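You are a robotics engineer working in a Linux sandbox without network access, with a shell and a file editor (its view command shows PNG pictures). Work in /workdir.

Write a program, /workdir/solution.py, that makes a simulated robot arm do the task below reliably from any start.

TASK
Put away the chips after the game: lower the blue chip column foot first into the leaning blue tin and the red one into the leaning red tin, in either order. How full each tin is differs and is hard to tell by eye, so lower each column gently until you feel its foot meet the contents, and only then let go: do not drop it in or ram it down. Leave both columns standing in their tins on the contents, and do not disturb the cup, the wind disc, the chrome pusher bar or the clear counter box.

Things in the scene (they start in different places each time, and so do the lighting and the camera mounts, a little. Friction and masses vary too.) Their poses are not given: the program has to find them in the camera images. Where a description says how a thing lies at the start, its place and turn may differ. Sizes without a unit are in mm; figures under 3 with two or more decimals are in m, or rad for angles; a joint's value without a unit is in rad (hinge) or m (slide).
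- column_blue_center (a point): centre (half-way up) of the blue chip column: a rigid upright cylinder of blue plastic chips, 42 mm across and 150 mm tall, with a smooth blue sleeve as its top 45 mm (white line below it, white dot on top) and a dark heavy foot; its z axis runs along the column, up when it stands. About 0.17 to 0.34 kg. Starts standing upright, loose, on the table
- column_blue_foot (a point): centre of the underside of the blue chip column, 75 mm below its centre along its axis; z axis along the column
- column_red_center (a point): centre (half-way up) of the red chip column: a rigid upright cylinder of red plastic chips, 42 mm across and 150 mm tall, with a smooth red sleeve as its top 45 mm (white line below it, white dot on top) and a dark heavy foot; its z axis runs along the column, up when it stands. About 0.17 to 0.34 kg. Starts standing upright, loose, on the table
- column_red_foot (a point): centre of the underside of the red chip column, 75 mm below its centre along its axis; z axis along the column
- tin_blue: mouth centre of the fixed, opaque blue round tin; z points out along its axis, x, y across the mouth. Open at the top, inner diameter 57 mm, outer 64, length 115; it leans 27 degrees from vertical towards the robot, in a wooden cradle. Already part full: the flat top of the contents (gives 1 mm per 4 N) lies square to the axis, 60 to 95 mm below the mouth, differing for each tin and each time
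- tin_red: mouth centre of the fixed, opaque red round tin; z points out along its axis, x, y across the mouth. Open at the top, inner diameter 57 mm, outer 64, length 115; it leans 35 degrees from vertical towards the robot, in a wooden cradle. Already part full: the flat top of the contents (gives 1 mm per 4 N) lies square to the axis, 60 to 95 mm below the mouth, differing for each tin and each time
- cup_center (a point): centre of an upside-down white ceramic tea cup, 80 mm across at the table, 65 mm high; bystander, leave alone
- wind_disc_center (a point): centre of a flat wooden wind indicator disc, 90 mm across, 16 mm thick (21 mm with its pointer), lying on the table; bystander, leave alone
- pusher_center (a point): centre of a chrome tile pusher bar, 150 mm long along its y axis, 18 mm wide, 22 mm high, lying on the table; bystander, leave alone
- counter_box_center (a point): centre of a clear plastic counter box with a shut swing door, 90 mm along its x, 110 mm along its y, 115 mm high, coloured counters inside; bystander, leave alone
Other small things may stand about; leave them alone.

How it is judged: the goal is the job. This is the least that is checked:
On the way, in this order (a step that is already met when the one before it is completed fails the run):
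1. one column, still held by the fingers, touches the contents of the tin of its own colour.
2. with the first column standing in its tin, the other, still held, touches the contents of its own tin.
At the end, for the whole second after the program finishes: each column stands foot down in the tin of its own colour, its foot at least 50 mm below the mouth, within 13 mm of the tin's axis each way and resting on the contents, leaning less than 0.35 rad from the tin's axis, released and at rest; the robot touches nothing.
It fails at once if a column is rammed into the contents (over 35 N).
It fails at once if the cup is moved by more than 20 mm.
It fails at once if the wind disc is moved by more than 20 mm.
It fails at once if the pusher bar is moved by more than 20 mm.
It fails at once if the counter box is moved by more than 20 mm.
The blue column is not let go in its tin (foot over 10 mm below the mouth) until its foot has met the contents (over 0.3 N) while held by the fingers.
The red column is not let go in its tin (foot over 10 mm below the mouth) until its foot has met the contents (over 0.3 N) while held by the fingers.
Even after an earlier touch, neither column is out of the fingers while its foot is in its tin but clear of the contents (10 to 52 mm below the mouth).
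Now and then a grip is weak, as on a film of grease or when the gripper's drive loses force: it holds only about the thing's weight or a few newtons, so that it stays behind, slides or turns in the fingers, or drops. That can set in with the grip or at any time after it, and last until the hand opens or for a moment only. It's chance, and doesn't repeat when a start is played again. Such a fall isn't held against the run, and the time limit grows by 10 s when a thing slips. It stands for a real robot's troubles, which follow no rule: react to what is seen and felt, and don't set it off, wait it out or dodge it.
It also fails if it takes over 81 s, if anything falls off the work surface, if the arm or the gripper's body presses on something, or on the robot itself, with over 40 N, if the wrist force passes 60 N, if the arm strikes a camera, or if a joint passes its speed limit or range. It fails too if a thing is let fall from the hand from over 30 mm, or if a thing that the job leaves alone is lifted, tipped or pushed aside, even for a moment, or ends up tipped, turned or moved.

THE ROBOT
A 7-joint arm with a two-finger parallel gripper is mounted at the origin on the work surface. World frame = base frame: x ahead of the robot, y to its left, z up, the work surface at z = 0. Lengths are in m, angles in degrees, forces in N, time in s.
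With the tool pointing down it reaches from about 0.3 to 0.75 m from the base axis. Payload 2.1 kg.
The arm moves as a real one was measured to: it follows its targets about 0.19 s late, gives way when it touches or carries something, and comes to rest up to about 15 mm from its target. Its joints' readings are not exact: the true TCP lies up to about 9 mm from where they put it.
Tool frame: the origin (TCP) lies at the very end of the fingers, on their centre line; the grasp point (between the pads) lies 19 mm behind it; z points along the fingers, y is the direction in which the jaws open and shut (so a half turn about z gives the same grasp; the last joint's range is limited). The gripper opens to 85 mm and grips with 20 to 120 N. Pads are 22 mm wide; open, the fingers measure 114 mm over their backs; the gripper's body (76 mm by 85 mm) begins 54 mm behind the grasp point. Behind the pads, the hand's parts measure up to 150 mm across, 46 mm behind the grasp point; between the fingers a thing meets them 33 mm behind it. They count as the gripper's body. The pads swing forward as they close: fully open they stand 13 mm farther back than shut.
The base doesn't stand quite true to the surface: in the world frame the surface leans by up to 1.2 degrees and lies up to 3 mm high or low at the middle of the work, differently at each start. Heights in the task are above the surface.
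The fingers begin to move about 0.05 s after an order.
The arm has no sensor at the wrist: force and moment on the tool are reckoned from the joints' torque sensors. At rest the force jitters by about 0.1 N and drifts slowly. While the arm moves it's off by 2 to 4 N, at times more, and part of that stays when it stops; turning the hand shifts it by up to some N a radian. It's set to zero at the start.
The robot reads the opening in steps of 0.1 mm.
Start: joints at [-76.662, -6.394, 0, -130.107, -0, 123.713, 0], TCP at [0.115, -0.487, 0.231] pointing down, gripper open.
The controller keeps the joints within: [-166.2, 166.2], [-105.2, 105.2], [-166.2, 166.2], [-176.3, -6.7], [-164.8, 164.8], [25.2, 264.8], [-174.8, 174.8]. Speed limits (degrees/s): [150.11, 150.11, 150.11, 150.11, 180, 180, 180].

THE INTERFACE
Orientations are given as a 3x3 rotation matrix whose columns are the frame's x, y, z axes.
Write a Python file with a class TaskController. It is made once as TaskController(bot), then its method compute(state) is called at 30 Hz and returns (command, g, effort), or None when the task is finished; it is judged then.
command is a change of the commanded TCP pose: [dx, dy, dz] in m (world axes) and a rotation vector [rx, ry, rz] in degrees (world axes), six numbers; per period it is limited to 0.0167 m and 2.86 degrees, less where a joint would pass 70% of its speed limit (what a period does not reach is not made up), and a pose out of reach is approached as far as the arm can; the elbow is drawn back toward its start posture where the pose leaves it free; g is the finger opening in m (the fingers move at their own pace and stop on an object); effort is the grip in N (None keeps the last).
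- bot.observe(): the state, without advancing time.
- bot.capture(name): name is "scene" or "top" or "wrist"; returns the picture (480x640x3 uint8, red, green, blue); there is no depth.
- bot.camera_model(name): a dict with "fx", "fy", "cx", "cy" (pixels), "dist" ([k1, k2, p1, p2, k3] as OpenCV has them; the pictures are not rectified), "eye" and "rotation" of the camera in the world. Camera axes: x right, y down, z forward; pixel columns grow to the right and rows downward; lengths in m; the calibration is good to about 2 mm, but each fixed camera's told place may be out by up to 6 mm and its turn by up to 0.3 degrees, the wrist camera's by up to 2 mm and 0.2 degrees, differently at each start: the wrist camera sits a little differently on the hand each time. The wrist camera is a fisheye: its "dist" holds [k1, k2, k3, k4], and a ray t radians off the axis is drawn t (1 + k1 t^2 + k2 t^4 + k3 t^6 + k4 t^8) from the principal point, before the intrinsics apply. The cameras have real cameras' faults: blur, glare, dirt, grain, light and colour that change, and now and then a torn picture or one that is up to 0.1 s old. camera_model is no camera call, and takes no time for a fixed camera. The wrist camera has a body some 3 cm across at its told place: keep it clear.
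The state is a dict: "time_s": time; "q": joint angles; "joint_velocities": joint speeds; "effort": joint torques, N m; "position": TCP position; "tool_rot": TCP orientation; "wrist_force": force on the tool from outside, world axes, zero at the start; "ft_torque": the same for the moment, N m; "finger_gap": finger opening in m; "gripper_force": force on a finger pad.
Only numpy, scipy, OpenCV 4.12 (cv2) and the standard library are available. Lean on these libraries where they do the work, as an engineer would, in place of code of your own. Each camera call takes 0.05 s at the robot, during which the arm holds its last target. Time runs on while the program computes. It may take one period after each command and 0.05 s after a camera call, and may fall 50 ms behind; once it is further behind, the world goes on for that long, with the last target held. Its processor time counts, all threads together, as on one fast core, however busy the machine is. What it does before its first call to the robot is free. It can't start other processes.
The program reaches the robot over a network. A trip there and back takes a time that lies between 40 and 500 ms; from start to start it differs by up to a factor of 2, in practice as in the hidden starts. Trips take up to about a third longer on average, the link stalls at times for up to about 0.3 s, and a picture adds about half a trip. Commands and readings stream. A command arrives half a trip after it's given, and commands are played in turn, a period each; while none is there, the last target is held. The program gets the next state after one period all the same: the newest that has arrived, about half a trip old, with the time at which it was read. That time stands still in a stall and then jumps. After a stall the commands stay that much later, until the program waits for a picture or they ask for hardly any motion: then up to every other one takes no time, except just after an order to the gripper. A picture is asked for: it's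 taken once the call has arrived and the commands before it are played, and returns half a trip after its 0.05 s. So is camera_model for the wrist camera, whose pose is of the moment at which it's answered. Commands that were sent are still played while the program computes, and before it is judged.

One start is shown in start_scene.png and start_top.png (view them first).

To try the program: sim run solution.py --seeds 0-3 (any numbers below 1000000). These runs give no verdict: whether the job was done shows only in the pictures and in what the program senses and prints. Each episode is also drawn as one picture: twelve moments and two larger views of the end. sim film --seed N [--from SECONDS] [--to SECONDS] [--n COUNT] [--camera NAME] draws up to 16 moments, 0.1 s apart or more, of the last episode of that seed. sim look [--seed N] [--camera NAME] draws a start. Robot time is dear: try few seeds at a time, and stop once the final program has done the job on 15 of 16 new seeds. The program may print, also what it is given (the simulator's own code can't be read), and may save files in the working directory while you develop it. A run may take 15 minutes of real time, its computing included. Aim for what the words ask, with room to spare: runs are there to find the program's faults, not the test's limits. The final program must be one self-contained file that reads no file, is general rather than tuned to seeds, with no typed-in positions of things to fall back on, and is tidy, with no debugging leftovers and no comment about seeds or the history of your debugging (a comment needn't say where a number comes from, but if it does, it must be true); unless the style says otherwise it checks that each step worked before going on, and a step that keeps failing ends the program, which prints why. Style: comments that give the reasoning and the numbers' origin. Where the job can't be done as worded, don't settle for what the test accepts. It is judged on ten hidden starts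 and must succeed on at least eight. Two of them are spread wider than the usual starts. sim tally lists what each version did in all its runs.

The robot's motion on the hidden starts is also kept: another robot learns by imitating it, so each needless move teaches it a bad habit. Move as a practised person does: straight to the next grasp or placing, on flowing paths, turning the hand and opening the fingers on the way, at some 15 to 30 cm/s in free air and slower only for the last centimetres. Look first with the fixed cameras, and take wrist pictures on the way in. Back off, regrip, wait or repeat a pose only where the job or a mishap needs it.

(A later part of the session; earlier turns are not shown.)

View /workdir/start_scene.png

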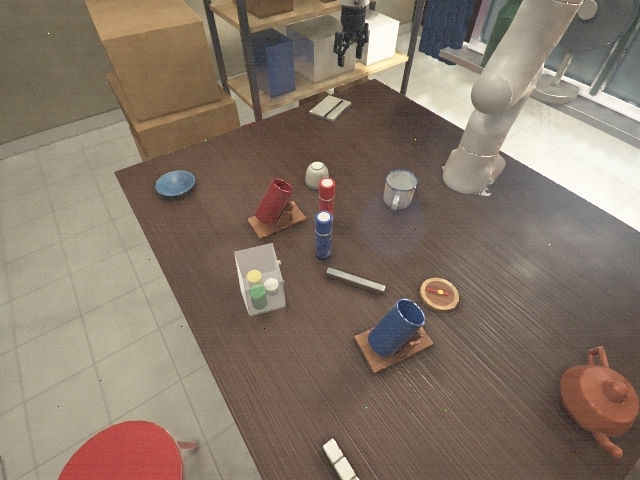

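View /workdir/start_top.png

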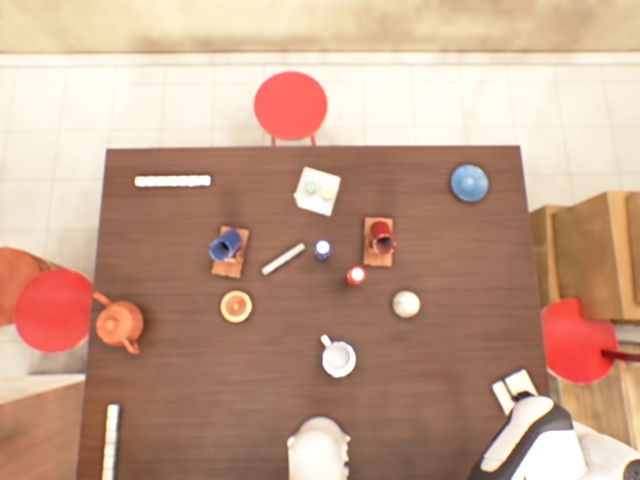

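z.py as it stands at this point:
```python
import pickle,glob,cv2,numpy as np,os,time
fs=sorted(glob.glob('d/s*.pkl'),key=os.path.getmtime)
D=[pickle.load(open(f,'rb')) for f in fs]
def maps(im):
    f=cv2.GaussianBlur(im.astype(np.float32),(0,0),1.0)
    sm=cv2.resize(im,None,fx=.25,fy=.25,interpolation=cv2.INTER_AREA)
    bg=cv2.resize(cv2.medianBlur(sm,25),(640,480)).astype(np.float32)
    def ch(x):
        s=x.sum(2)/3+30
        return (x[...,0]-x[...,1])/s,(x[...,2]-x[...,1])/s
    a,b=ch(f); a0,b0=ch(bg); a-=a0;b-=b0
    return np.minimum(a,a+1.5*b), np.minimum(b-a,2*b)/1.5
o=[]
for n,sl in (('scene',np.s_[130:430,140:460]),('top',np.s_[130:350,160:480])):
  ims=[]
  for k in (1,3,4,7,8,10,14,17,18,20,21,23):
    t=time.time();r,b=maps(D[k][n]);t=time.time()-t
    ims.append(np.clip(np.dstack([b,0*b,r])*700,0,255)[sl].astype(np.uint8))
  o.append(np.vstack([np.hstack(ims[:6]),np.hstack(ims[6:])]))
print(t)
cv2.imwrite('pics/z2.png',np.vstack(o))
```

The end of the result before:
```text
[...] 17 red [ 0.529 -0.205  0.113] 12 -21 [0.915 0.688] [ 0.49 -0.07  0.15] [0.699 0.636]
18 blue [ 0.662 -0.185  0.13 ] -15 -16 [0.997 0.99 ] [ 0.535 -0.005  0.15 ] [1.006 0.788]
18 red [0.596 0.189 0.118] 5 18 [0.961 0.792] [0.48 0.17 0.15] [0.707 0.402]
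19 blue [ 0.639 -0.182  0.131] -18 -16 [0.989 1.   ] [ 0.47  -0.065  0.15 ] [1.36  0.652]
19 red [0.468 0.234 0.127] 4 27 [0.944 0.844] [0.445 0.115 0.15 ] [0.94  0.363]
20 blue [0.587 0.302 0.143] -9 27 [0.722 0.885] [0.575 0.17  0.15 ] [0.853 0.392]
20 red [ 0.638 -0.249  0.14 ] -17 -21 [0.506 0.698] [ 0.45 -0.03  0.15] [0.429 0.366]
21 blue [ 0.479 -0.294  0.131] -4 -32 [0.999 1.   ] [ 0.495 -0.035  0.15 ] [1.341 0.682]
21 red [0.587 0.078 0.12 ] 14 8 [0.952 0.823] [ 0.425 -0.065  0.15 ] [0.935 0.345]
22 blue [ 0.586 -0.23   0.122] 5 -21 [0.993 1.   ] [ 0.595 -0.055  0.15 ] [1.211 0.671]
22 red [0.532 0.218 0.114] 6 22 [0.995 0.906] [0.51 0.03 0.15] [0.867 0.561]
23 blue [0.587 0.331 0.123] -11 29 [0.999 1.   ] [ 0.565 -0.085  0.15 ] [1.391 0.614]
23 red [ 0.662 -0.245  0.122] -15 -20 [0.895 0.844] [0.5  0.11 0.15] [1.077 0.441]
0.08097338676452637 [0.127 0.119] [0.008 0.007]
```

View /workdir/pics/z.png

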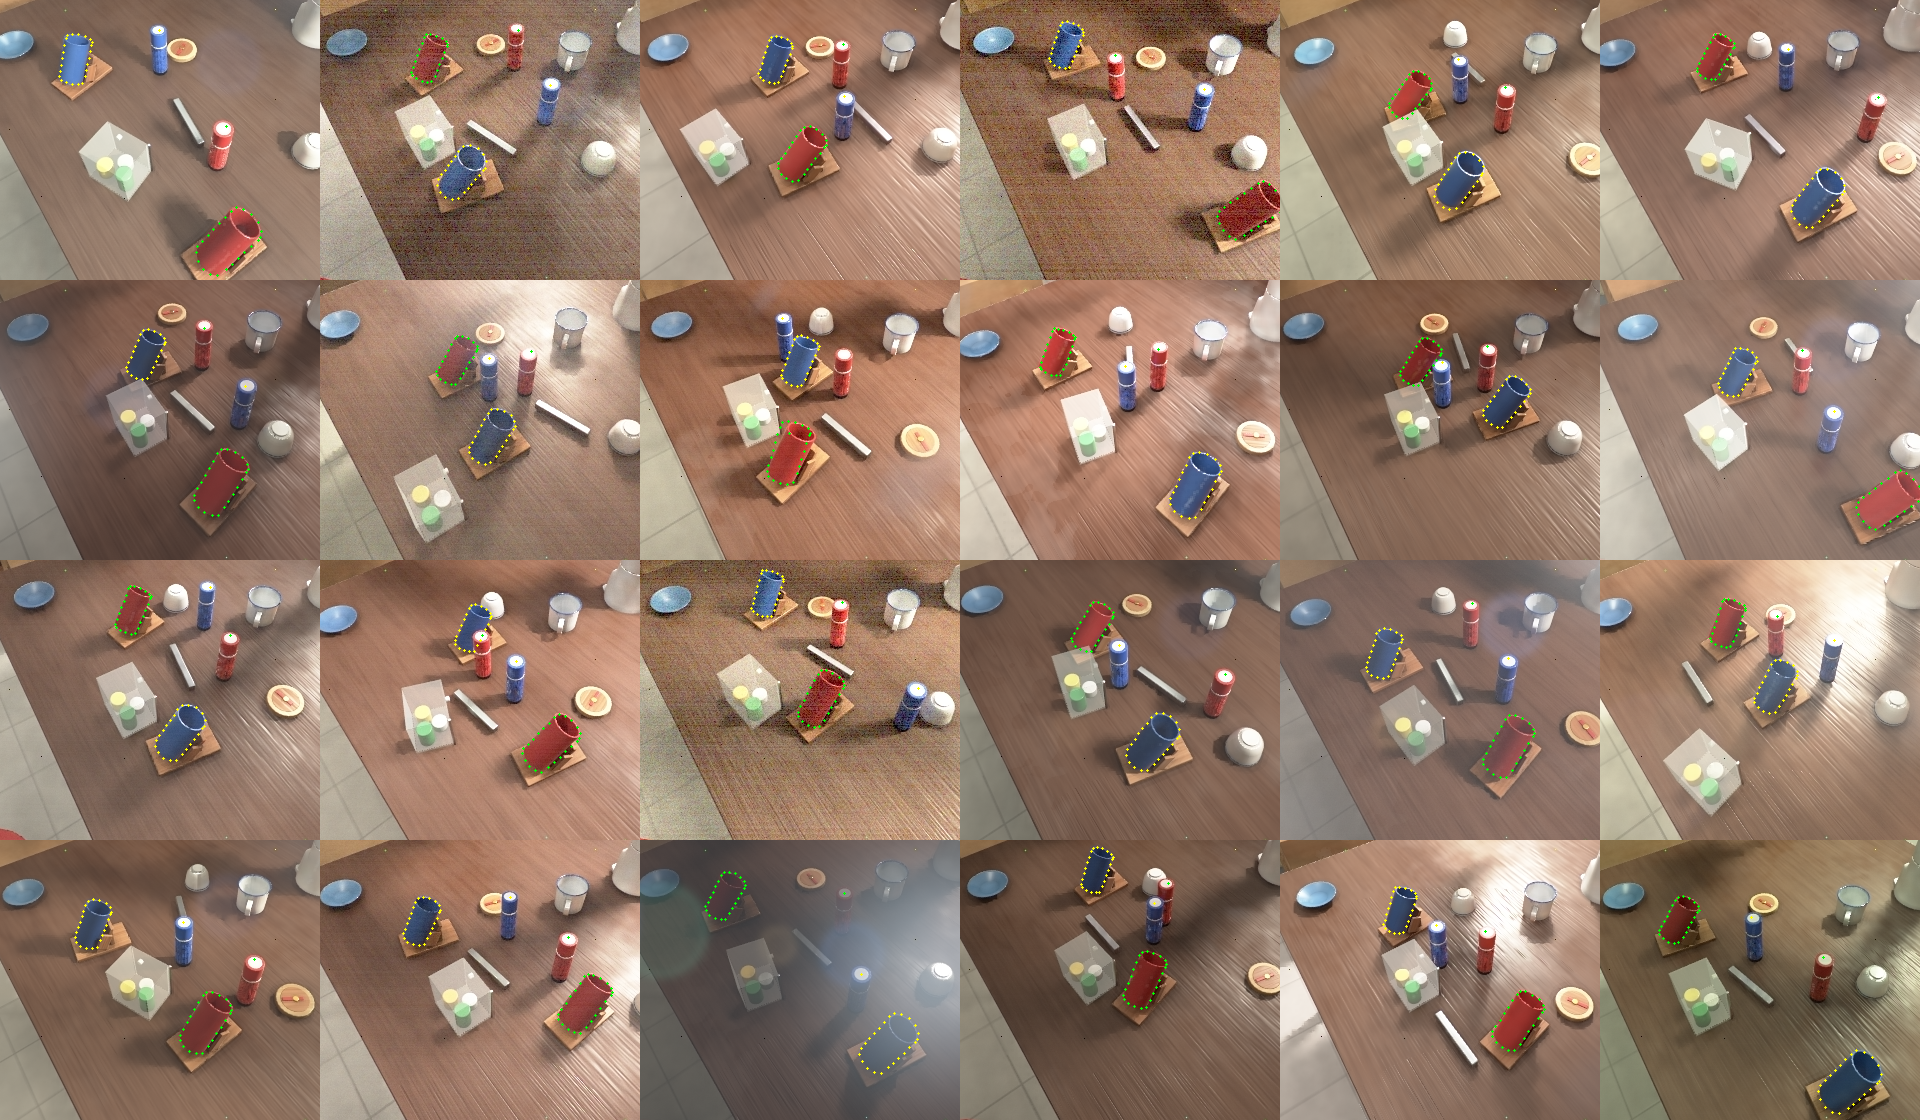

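```bash
cd /workdir; cat > e1.py <<'E'
import pickle,time
def rot_down(yaw): return Rotation.from_euler('z',yaw).as_matrix()@np.diag([1.,-1,-1])
class TaskController:
    def __init__(s,bot):
        s.bot=bot; s.st=bot.observe(); s.log=[]; s.pics=[]
        s.p=s.st['position'].copy(); s.R=s.st['tool_rot'].copy(); s.g=.085
        s.gen=s.run()
    def compute(s,st):
        s.st=st
        c=next(s.gen,None)
        s.log.append((st,s.p.copy(),s.R.copy()))
        if c is None:
            pickle.dump((s.log,s.pics,s.wm),open('/workdir/d/e1_%d.pkl'%s.id,'wb')); return None
        return c,s.g,60
    def go(s,p,R,T,hold):
        p0,R0=s.p.copy(),s.R.copy(); rv=Rotation.from_matrix(R@R0.T).as_rotvec(); n=int(T*30)
        for i in range(1,n+1):
            u=i/n; u=u**3*(10-15*u+6*u*u)
            pn=p0+(p-p0)*u; Rn=Rotation.from_rotvec(rv*u).as_matrix()@R0
            c=np.r_[pn-s.p,Rotation.from_matrix(Rn@s.R.T).as_rotvec(degrees=True)]; s.p,s.R=pn,Rn
            yield c
        for i in range(int(hold*30)): yield np.zeros(6)
    def pic(s,tag):
        t=s.st['time_s'];im=s.bot.capture('wrist'); st=s.bot.observe(); s.pics.append((tag,im,st))
        print(tag[0],round(st['time_s']-t,2),((st['position']-s.p)*1e3).round(1),Rotation.from_matrix(st['tool_rot']@s.R.T).as_rotvec(degrees=True).round(2),st['wrist_force'].round(1))
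    def run(s):
        V=[View(s.bot.capture(n),s.bot.camera_model(n)) for n in ('scene','top')]
        s.wm=(s.bot.camera_model('wrist'),s.bot.observe())
        s.id=int(V[0].eye[0]*1e5)
        for c in ('blue','red'):
            m,h,_=search_tin(V,c); p,_,_=search_column(V,c)
            con=lambda x:[(v,c,*outline(v.eye,x[:3],tin_axis(c,x[3]),TIN_R,TIN_L,12)) for v in V]
            x,q=fit(con,[*m,h],[.01,.01,.005,.3],(5,3,2))
            yield from s.go(p+UP*.07,rot_down(0),3,1); s.pic(('col',c,p))
            yield from s.go(p+UP*.065+[0.005,0,0],rot_down(0),.3,.8); s.pic(('col',c,p))
            yield from s.go(p+UP*.035,rot_down(0),.5,.8); s.pic(('col',c,p))
            yield from s.go(p+UP*.13,rot_down(0),.7,0)
            a=tin_axis(c,x[3]); y=unit(np.cross(a,[-np.cos(x[3]),-np.sin(x[3]),0])); R=np.column_stack([np.cross(y,-a),y,-a])
            yield from s.go(x[:3]+a*.15,R,2,1); s.pic(('tin',c,x))
            yield from s.go(x[:3]+a*.11,R,2,.8); s.pic(('tin',c,x))
            yield from s.go(x[:3]+a*.2,R,.7,0)
E
cat p_vis.py e1.py > x.py; sim run x.py --seeds 0-3; cat > z.py <<'E'
import pickle,glob,cv2,numpy as np
rows=[]
for f in sorted(glob.glob('d/e1*')):
    log,pics,wm=pickle.load(open(f,'rb'))
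    rows.append(np.hstack([cv2.resize(pics[i][1][:,:,::-1],None,fx=.75,fy=.75) for i in (0,3,7,8)]))
cv2.imwrite('pics/z.png',np.vstack(rows))
E
python3 z.py; python3 -c "import matplotlib"
```

View /workdir/pics/z.png

```text
seed 0: ran (31.05 s, 0.07 s of it while the program computed)
  peaks (forces smoothed over 0.04 s; joint_speed as a share of its limit): {'wrist_N': 1.7, 'joint_speed': 0.34}
  printed:
    col 0.19 [-7.1 -0.9 -1.4] [0.45 0.66 0.31] [-8.6 -2.6 -0.9]
    col 0.16 [-7.1 -0.7 -1.5] [0.51 0.64 0.32] [-8.3 -3.4 -0.6]
    col 0.15 [-3.2  0.  -1.4] [0.59 0.95 0.31] [-7.7 -2.  -0.3]
    tin 0.17 [-8.  -3.6 -4.7] [-0.24  1.33  0.12] [-5.3 -1.6 -2.5]
    tin 0.14 [-8.4 -3.6 -3.9] [-0.21  1.32  0.1 ] [-5.3 -1.6 -2.3]
    col 0.22 [ 4.  -3.9 -2.2] [-0.89 -0.38 -0.42] [-6.4 -3.4 -0.9]
    col 0.16 [-2.  -1.9 -0.8] [-0.68  0.18 -0.4 ] [-6.  -2.2  0.3]
    col 0.13 [-3.5 -1.5 -1. ] [-0.46  1.03 -0.38] [-7.3 -2.2 -0.1]
    tin 0.35 [-5.5  3.6 -4. ] [0.45 0.87 0.08] [-7.7 -2.8 -3. ]
    tin 0.57 [-6.2  4.4 -3.2] [0.68 0.99 0.27] [-7.  -3.2 -3.4]
seed 1: ran (30.3 s)
  peaks (forces smoothed over 0.04 s; joint_speed as a share of its limit): {'wrist_N': 1.71, 'joint_speed': 0.36}
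  printed:
    col 0.16 [-4.9  3.7 -1.7] [ 0.66  0.1  -0.82] [ 1.   6.8 -0.6]
    col 0.12 [-6.   3.9 -1.6] [ 0.89  0.36 -0.37] [1.3 6.2 1. ]
    col 0.12 [-1.7  2.7 -2. ] [ 1.06  0.57 -0.32] [0.5 6.3 0.1]
    tin 0.12 [-7.4  3.3 -4. ] [ 0.33  1.34 -0.1 ] [-0.7  5.6  1.8]
    tin 0.13 [-7.8  3.4 -3.3] [ 0.31  1.33 -0.09] [-0.9  6.2  2.9]
    col 0.17 [-0.9 -1.5 -3.8] [ 0.42 -0.77  0.34] [1.4 5.9 0.4]
    col 0.12 [-2.  -2.5 -3.3] [ 0.07 -0.56  0.19] [ 1.8  4.3 -0. ]
    col 0.12 [-2.1 -3.2 -2.6] [-0.45  0.81  0.3 ] [2.3 3.4 1.2]
    tin 0.13 [-5.  -6.7 -4.4] [-0.89  1.01 -0.26] [-0.9  5.8  1. ]
    tin 0.24 [-6.  -7.4 -3.1] [-0.89  0.95 -0.23] [-0.2  5.   0.6]
seed 2: ran (30.77 s, 0.05 s of it while the program computed)
  peaks (forces smoothed over 0.04 s; joint_speed as a share of its limit): {'wrist_N': 1.72, 'joint_speed': 0.34}
  printed:
    col 0.13 [-4.4  2.5 -2. ] [ 0.56 -0.09 -0.92] [1.5 0.1 1.7]
    col 0.14 [-5.9  2.7 -1.9] [ 0.73  0.32 -0.62] [1.  0.7 1.6]
    col 0.13 [-2.3  2.2 -2.2] [ 0.87  0.76 -0.53] [-0.5  0.3 -0.4]
    tin 0.22 [-8.  -4.2 -4.1] [-0.29  1.2   0.1 ] [-0.5 -0.1 -1.1]
    tin 0.14 [-7.9 -4.4 -3.7] [-0.38  1.23  0.07] [-0.9 -0.2  0.3]
    col 0.26 [ 3.5 -3.3 -1.3] [-0.9  -0.96 -0.46] [-0.2  2.   0.2]
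    col 0.27 [-3.  -4.1 -2.7] [-1.   -0.2  -0.45] [-0.7  1.6 -0.3]
    col 0.13 [-2.5 -4.  -1.9] [-1.14  0.76 -0.43] [-0.   2.7 -0.5]
    tin 0.24 [-2.7 -2.  -2.7] [-0.37  1.2   0.04] [-0.1 -0.2  0.6]
    tin 0.19 [-7.3 -1.4 -3.7] [-0.45  1.14 -0.23] [-0.3 -0.1  0.9]
seed 3: ran (30.2 s)
  peaks (forces smoothed over 0.04 s; joint_speed as a share of its limit): {'wrist_N': 1.72, 'joint_speed': 0.39}
  printed:
    col 0.13 [-3.4  0.2 -2.9] [ 0.62 -0.28  0.11] [-2.8 -1.5 -1.8]
    col 0.12 [-4.9  0.2 -2.5] [0.65 0.07 0.14] [-2.5 -0.3 -1.9]
    col 0.12 [-3.   0.4 -2.3] [0.66 0.95 0.2 ] [-1.5 -0.1  0. ]
    tin 0.21 [ 0.7 -1.2 -5.2] [ 0.32  1.34 -0.15] [-2.  -0.2 -1.8]
    tin 0.2 [-6.4  3.9 -3.4] [0.62 0.94 0.03] [-2.2  0.2 -2.8]
    col 0.11 [-0.4  0.9 -3.5] [ 0.43 -1.09  0.35] [-0.5 -0.4 -0.8]
    col 0.12 [-2.6  1.4 -3. ] [ 0.59 -0.5   0.35] [-1.4 -0.9  0. ]
    col 0.13 [-2.7  1.4 -1.4] [0.87 0.73 0.31] [-1.7 -0.9 -1. ]
    tin 0.12 [-6.6 -4.9 -4.3] [-0.73  0.95 -0.19] [-2.1  1.  -1.8]
    tin 0.12 [-6.5 -4.6 -3.5] [-0.71  0.89 -0.25] [-1.9 -2.  -2.9]
seed 0 drawn, picture: /workdir/pics/film_28_0.png
seed 1 drawn, picture: /workdir/pics/film_28_1.png
seed 2 drawn, picture: /workdir/pics/film_28_2.png
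seed 3 drawn, picture: /workdir/pics/film_28_3.png
4 run
Traceback (most recent call last):
  File "<string>", line 1, in <module>
    import matplotlib
ModuleNotFoundError: No module named 'matplotlib'
```

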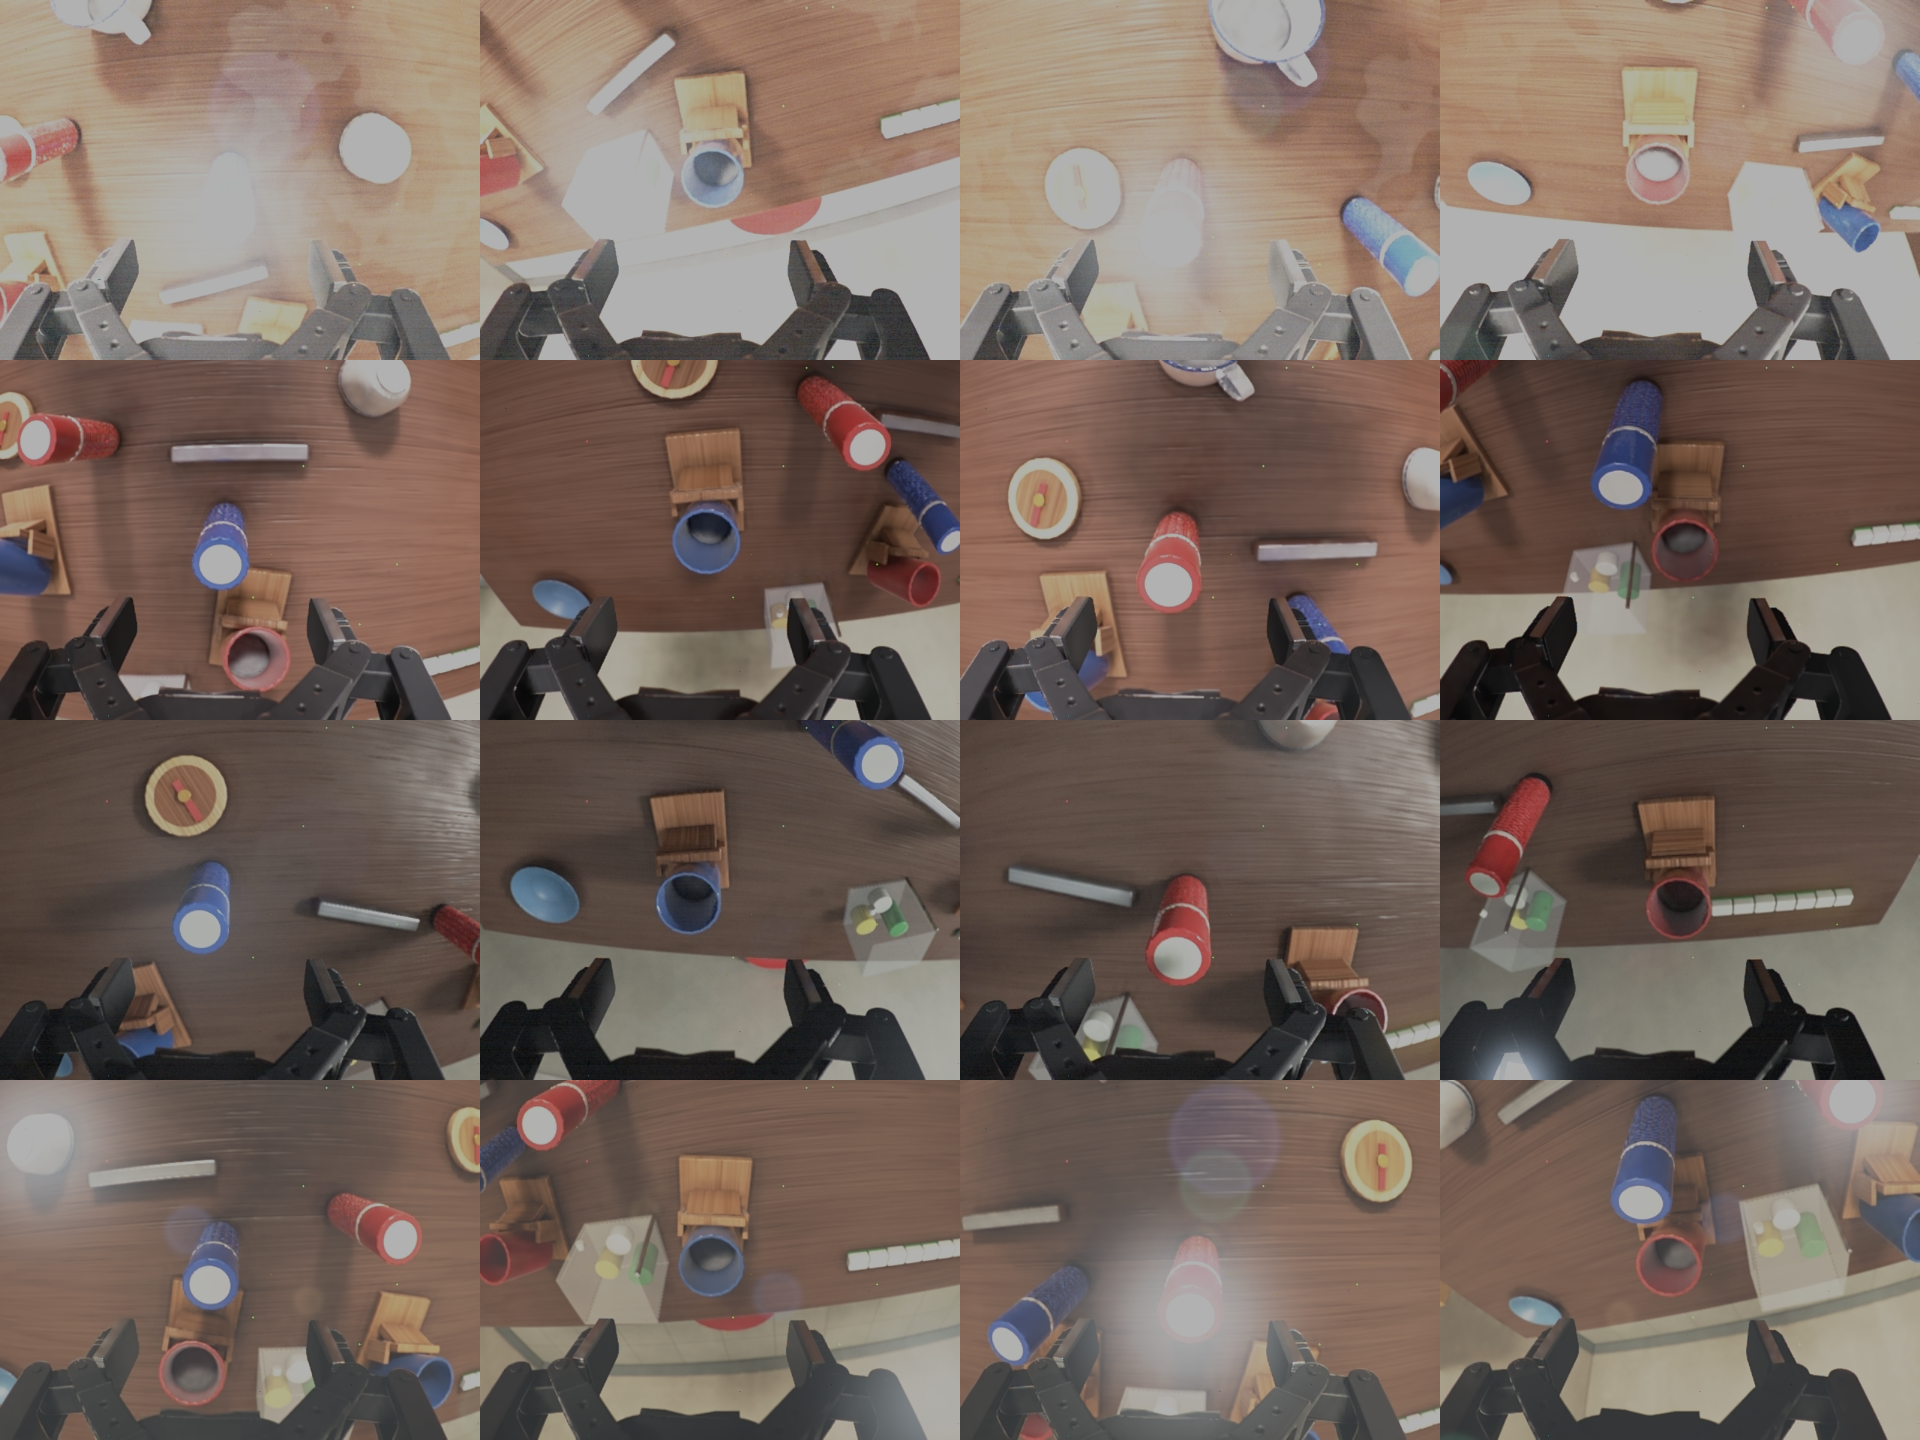

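```bash
cd /workdir; cat > plot.py <<'E'
import cv2,numpy as np
def plot(panels,fn,W=1800,H=220):
    out=[]
    for name,t,Y in panels:
        im=np.full((H,W,3),255,np.uint8); Y=np.array(Y,float).reshape(len(t),-1); t=np.array(t)
        lo,hi=np.nanmin(Y),np.nanmax(Y)+1e-9
        X=lambda t_:(t_-t[0])/(t[-1]-t[0])*(W-60)+50; Yp=lambda y:H-15-(y-lo)/(hi-lo)*(H-30)
        for s in range(int(t[0])+1,int(t[-1])+1): cv2.line(im,(int(X(s)),0),(int(X(s)),H),(225,)*3); cv2.putText(im,str(s),(int(X(s)),H-2),0,.4,(0,0,0))
        st=10**np.floor(np.log10((hi-lo)/2.5)); st*=1 if (hi-lo)/st<10 else 5
        for y in np.arange(np.ceil(lo/st)*st,hi,st): cv2.line(im,(50,int(Yp(y))),(W,int(Yp(y))),(215,)*3); cv2.putText(im,'%.3g'%y,(0,int(Yp(y))+4),0,.4,(0,0,0))
        for j,c in zip(range(Y.shape[1]),[(0,0,255),(0,160,0),(255,0,0),(0,0,0),(200,0,200),(0,180,200),(200,160,0)]):
            cv2.polylines(im,[np.c_[X(t),Yp(Y[:,j])].astype(np.int32)],False,c,1,cv2.LINE_AA)
        cv2.putText(im,name,(60,14),0,.5,(0,0,0)); out.append(im)
    cv2.imwrite(fn,np.vstack(out))
E
cat > kin.py <<'E'
import numpy as np
from scipy.spatial.transform import Rotation
DH=[(0,.333,0),(0,0,-90),(0,.316,90),(.0825,0,90),(-.0825,.384,-90),(0,0,90),(.088,0,90)]
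def fk(q,L=0.107,yaw=0):
    T=np.eye(4);Z=[];O=[]
    for (a,d,al),t in zip(DH,q):
        ca,sa,c,s=np.cos(np.radians(al)),np.sin(np.radians(al)),np.cos(t),np.sin(t)
        T=T@np.array([[c,-s,0,a],[s*ca,c*ca,-sa,-d*sa],[s*sa,c*sa,ca,d*ca],[0,0,0,1]]);Z.append(T[:3,2]);O.append(T[:3,3])
    p=T[:3,3]+L*T[:3,2];Z=np.array(Z)
    return p,T[:3,:3],np.vstack([np.cross(Z,p-np.array(O)).T,Z.T])
E
cat > z.py <<'E'
import pickle,glob,cv2,numpy as np
from plot import *;from kin import *
np.set_printoptions(precision=5,suppress=True,linewidth=200)
for f in sorted(glob.glob('d/e1*')):
    log,pics,(m,s)=pickle.load(open(f,'rb'))
    R=s['tool_rot'];print(f,R.T@(m['eye']-s['position']),Rotation.from_matrix(R.T@m['rotation']).as_rotvec())
    for i in (0,300):
        s=log[i][0];p,R,J=fk(np.radians(s['q']),0);print(R.T@(s['position']-p),Rotation.from_matrix(R.T@s['tool_rot']).as_rotvec(degrees=True))
t=np.array([l[0]['time_s'] for l in log]);P=np.array([l[0]['position'] for l in log]);C=np.array([l[1] for l in log])
k=9
Cd=np.vstack([C[:1].repeat(k,0),C[:-k]])
E=[Rotation.from_matrix(log[i][0]['tool_rot']@log[max(i-k,0)][2].T).as_rotvec(degrees=True) for i in range(len(t))]
plot([('pos',t,P),('err',t,np.clip((P-Cd)*1e3,-15,15)),('rot',t,E),('F',t,[l[0]['wrist_force'] for l in log]),('qd',t,[l[0]['joint_velocities'] for l in log]),('dt',t,np.gradient(t))],'pics/z.png')
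E
python3 z.py
```

View /workdir/pics/z.png

```text
d/e1_85454.pkl [-0.08051 -0.00887 -0.14359] [-0.25124  0.25125 -1.5555 ]
[ 0.     -0.      0.2804] [ 0.  0. -0.]
[-0.     -0.      0.2804] [ 0. -0.  0.]
d/e1_85796.pkl [-0.08051 -0.00889 -0.1436 ] [-0.25122  0.25126 -1.55555]
[ 0.     -0.      0.2804] [ 0. -0. -0.]
[ 0.     -0.      0.2804] [0. 0. 0.]
d/e1_86892.pkl [-0.08051 -0.00887 -0.14357] [-0.2512   0.25121 -1.55551]
[ 0.     -0.      0.2804] [ 0.  0. -0.]
[ 0.     -0.      0.2804] [0. 0. 0.]
d/e1_87094.pkl [-0.0805  -0.00887 -0.14358] [-0.25119  0.25124 -1.55549]
[ 0.     -0.      0.2804] [ 0. -0. -0.]
[-0.     -0.      0.2804] [ 0. -0.  0.]
```

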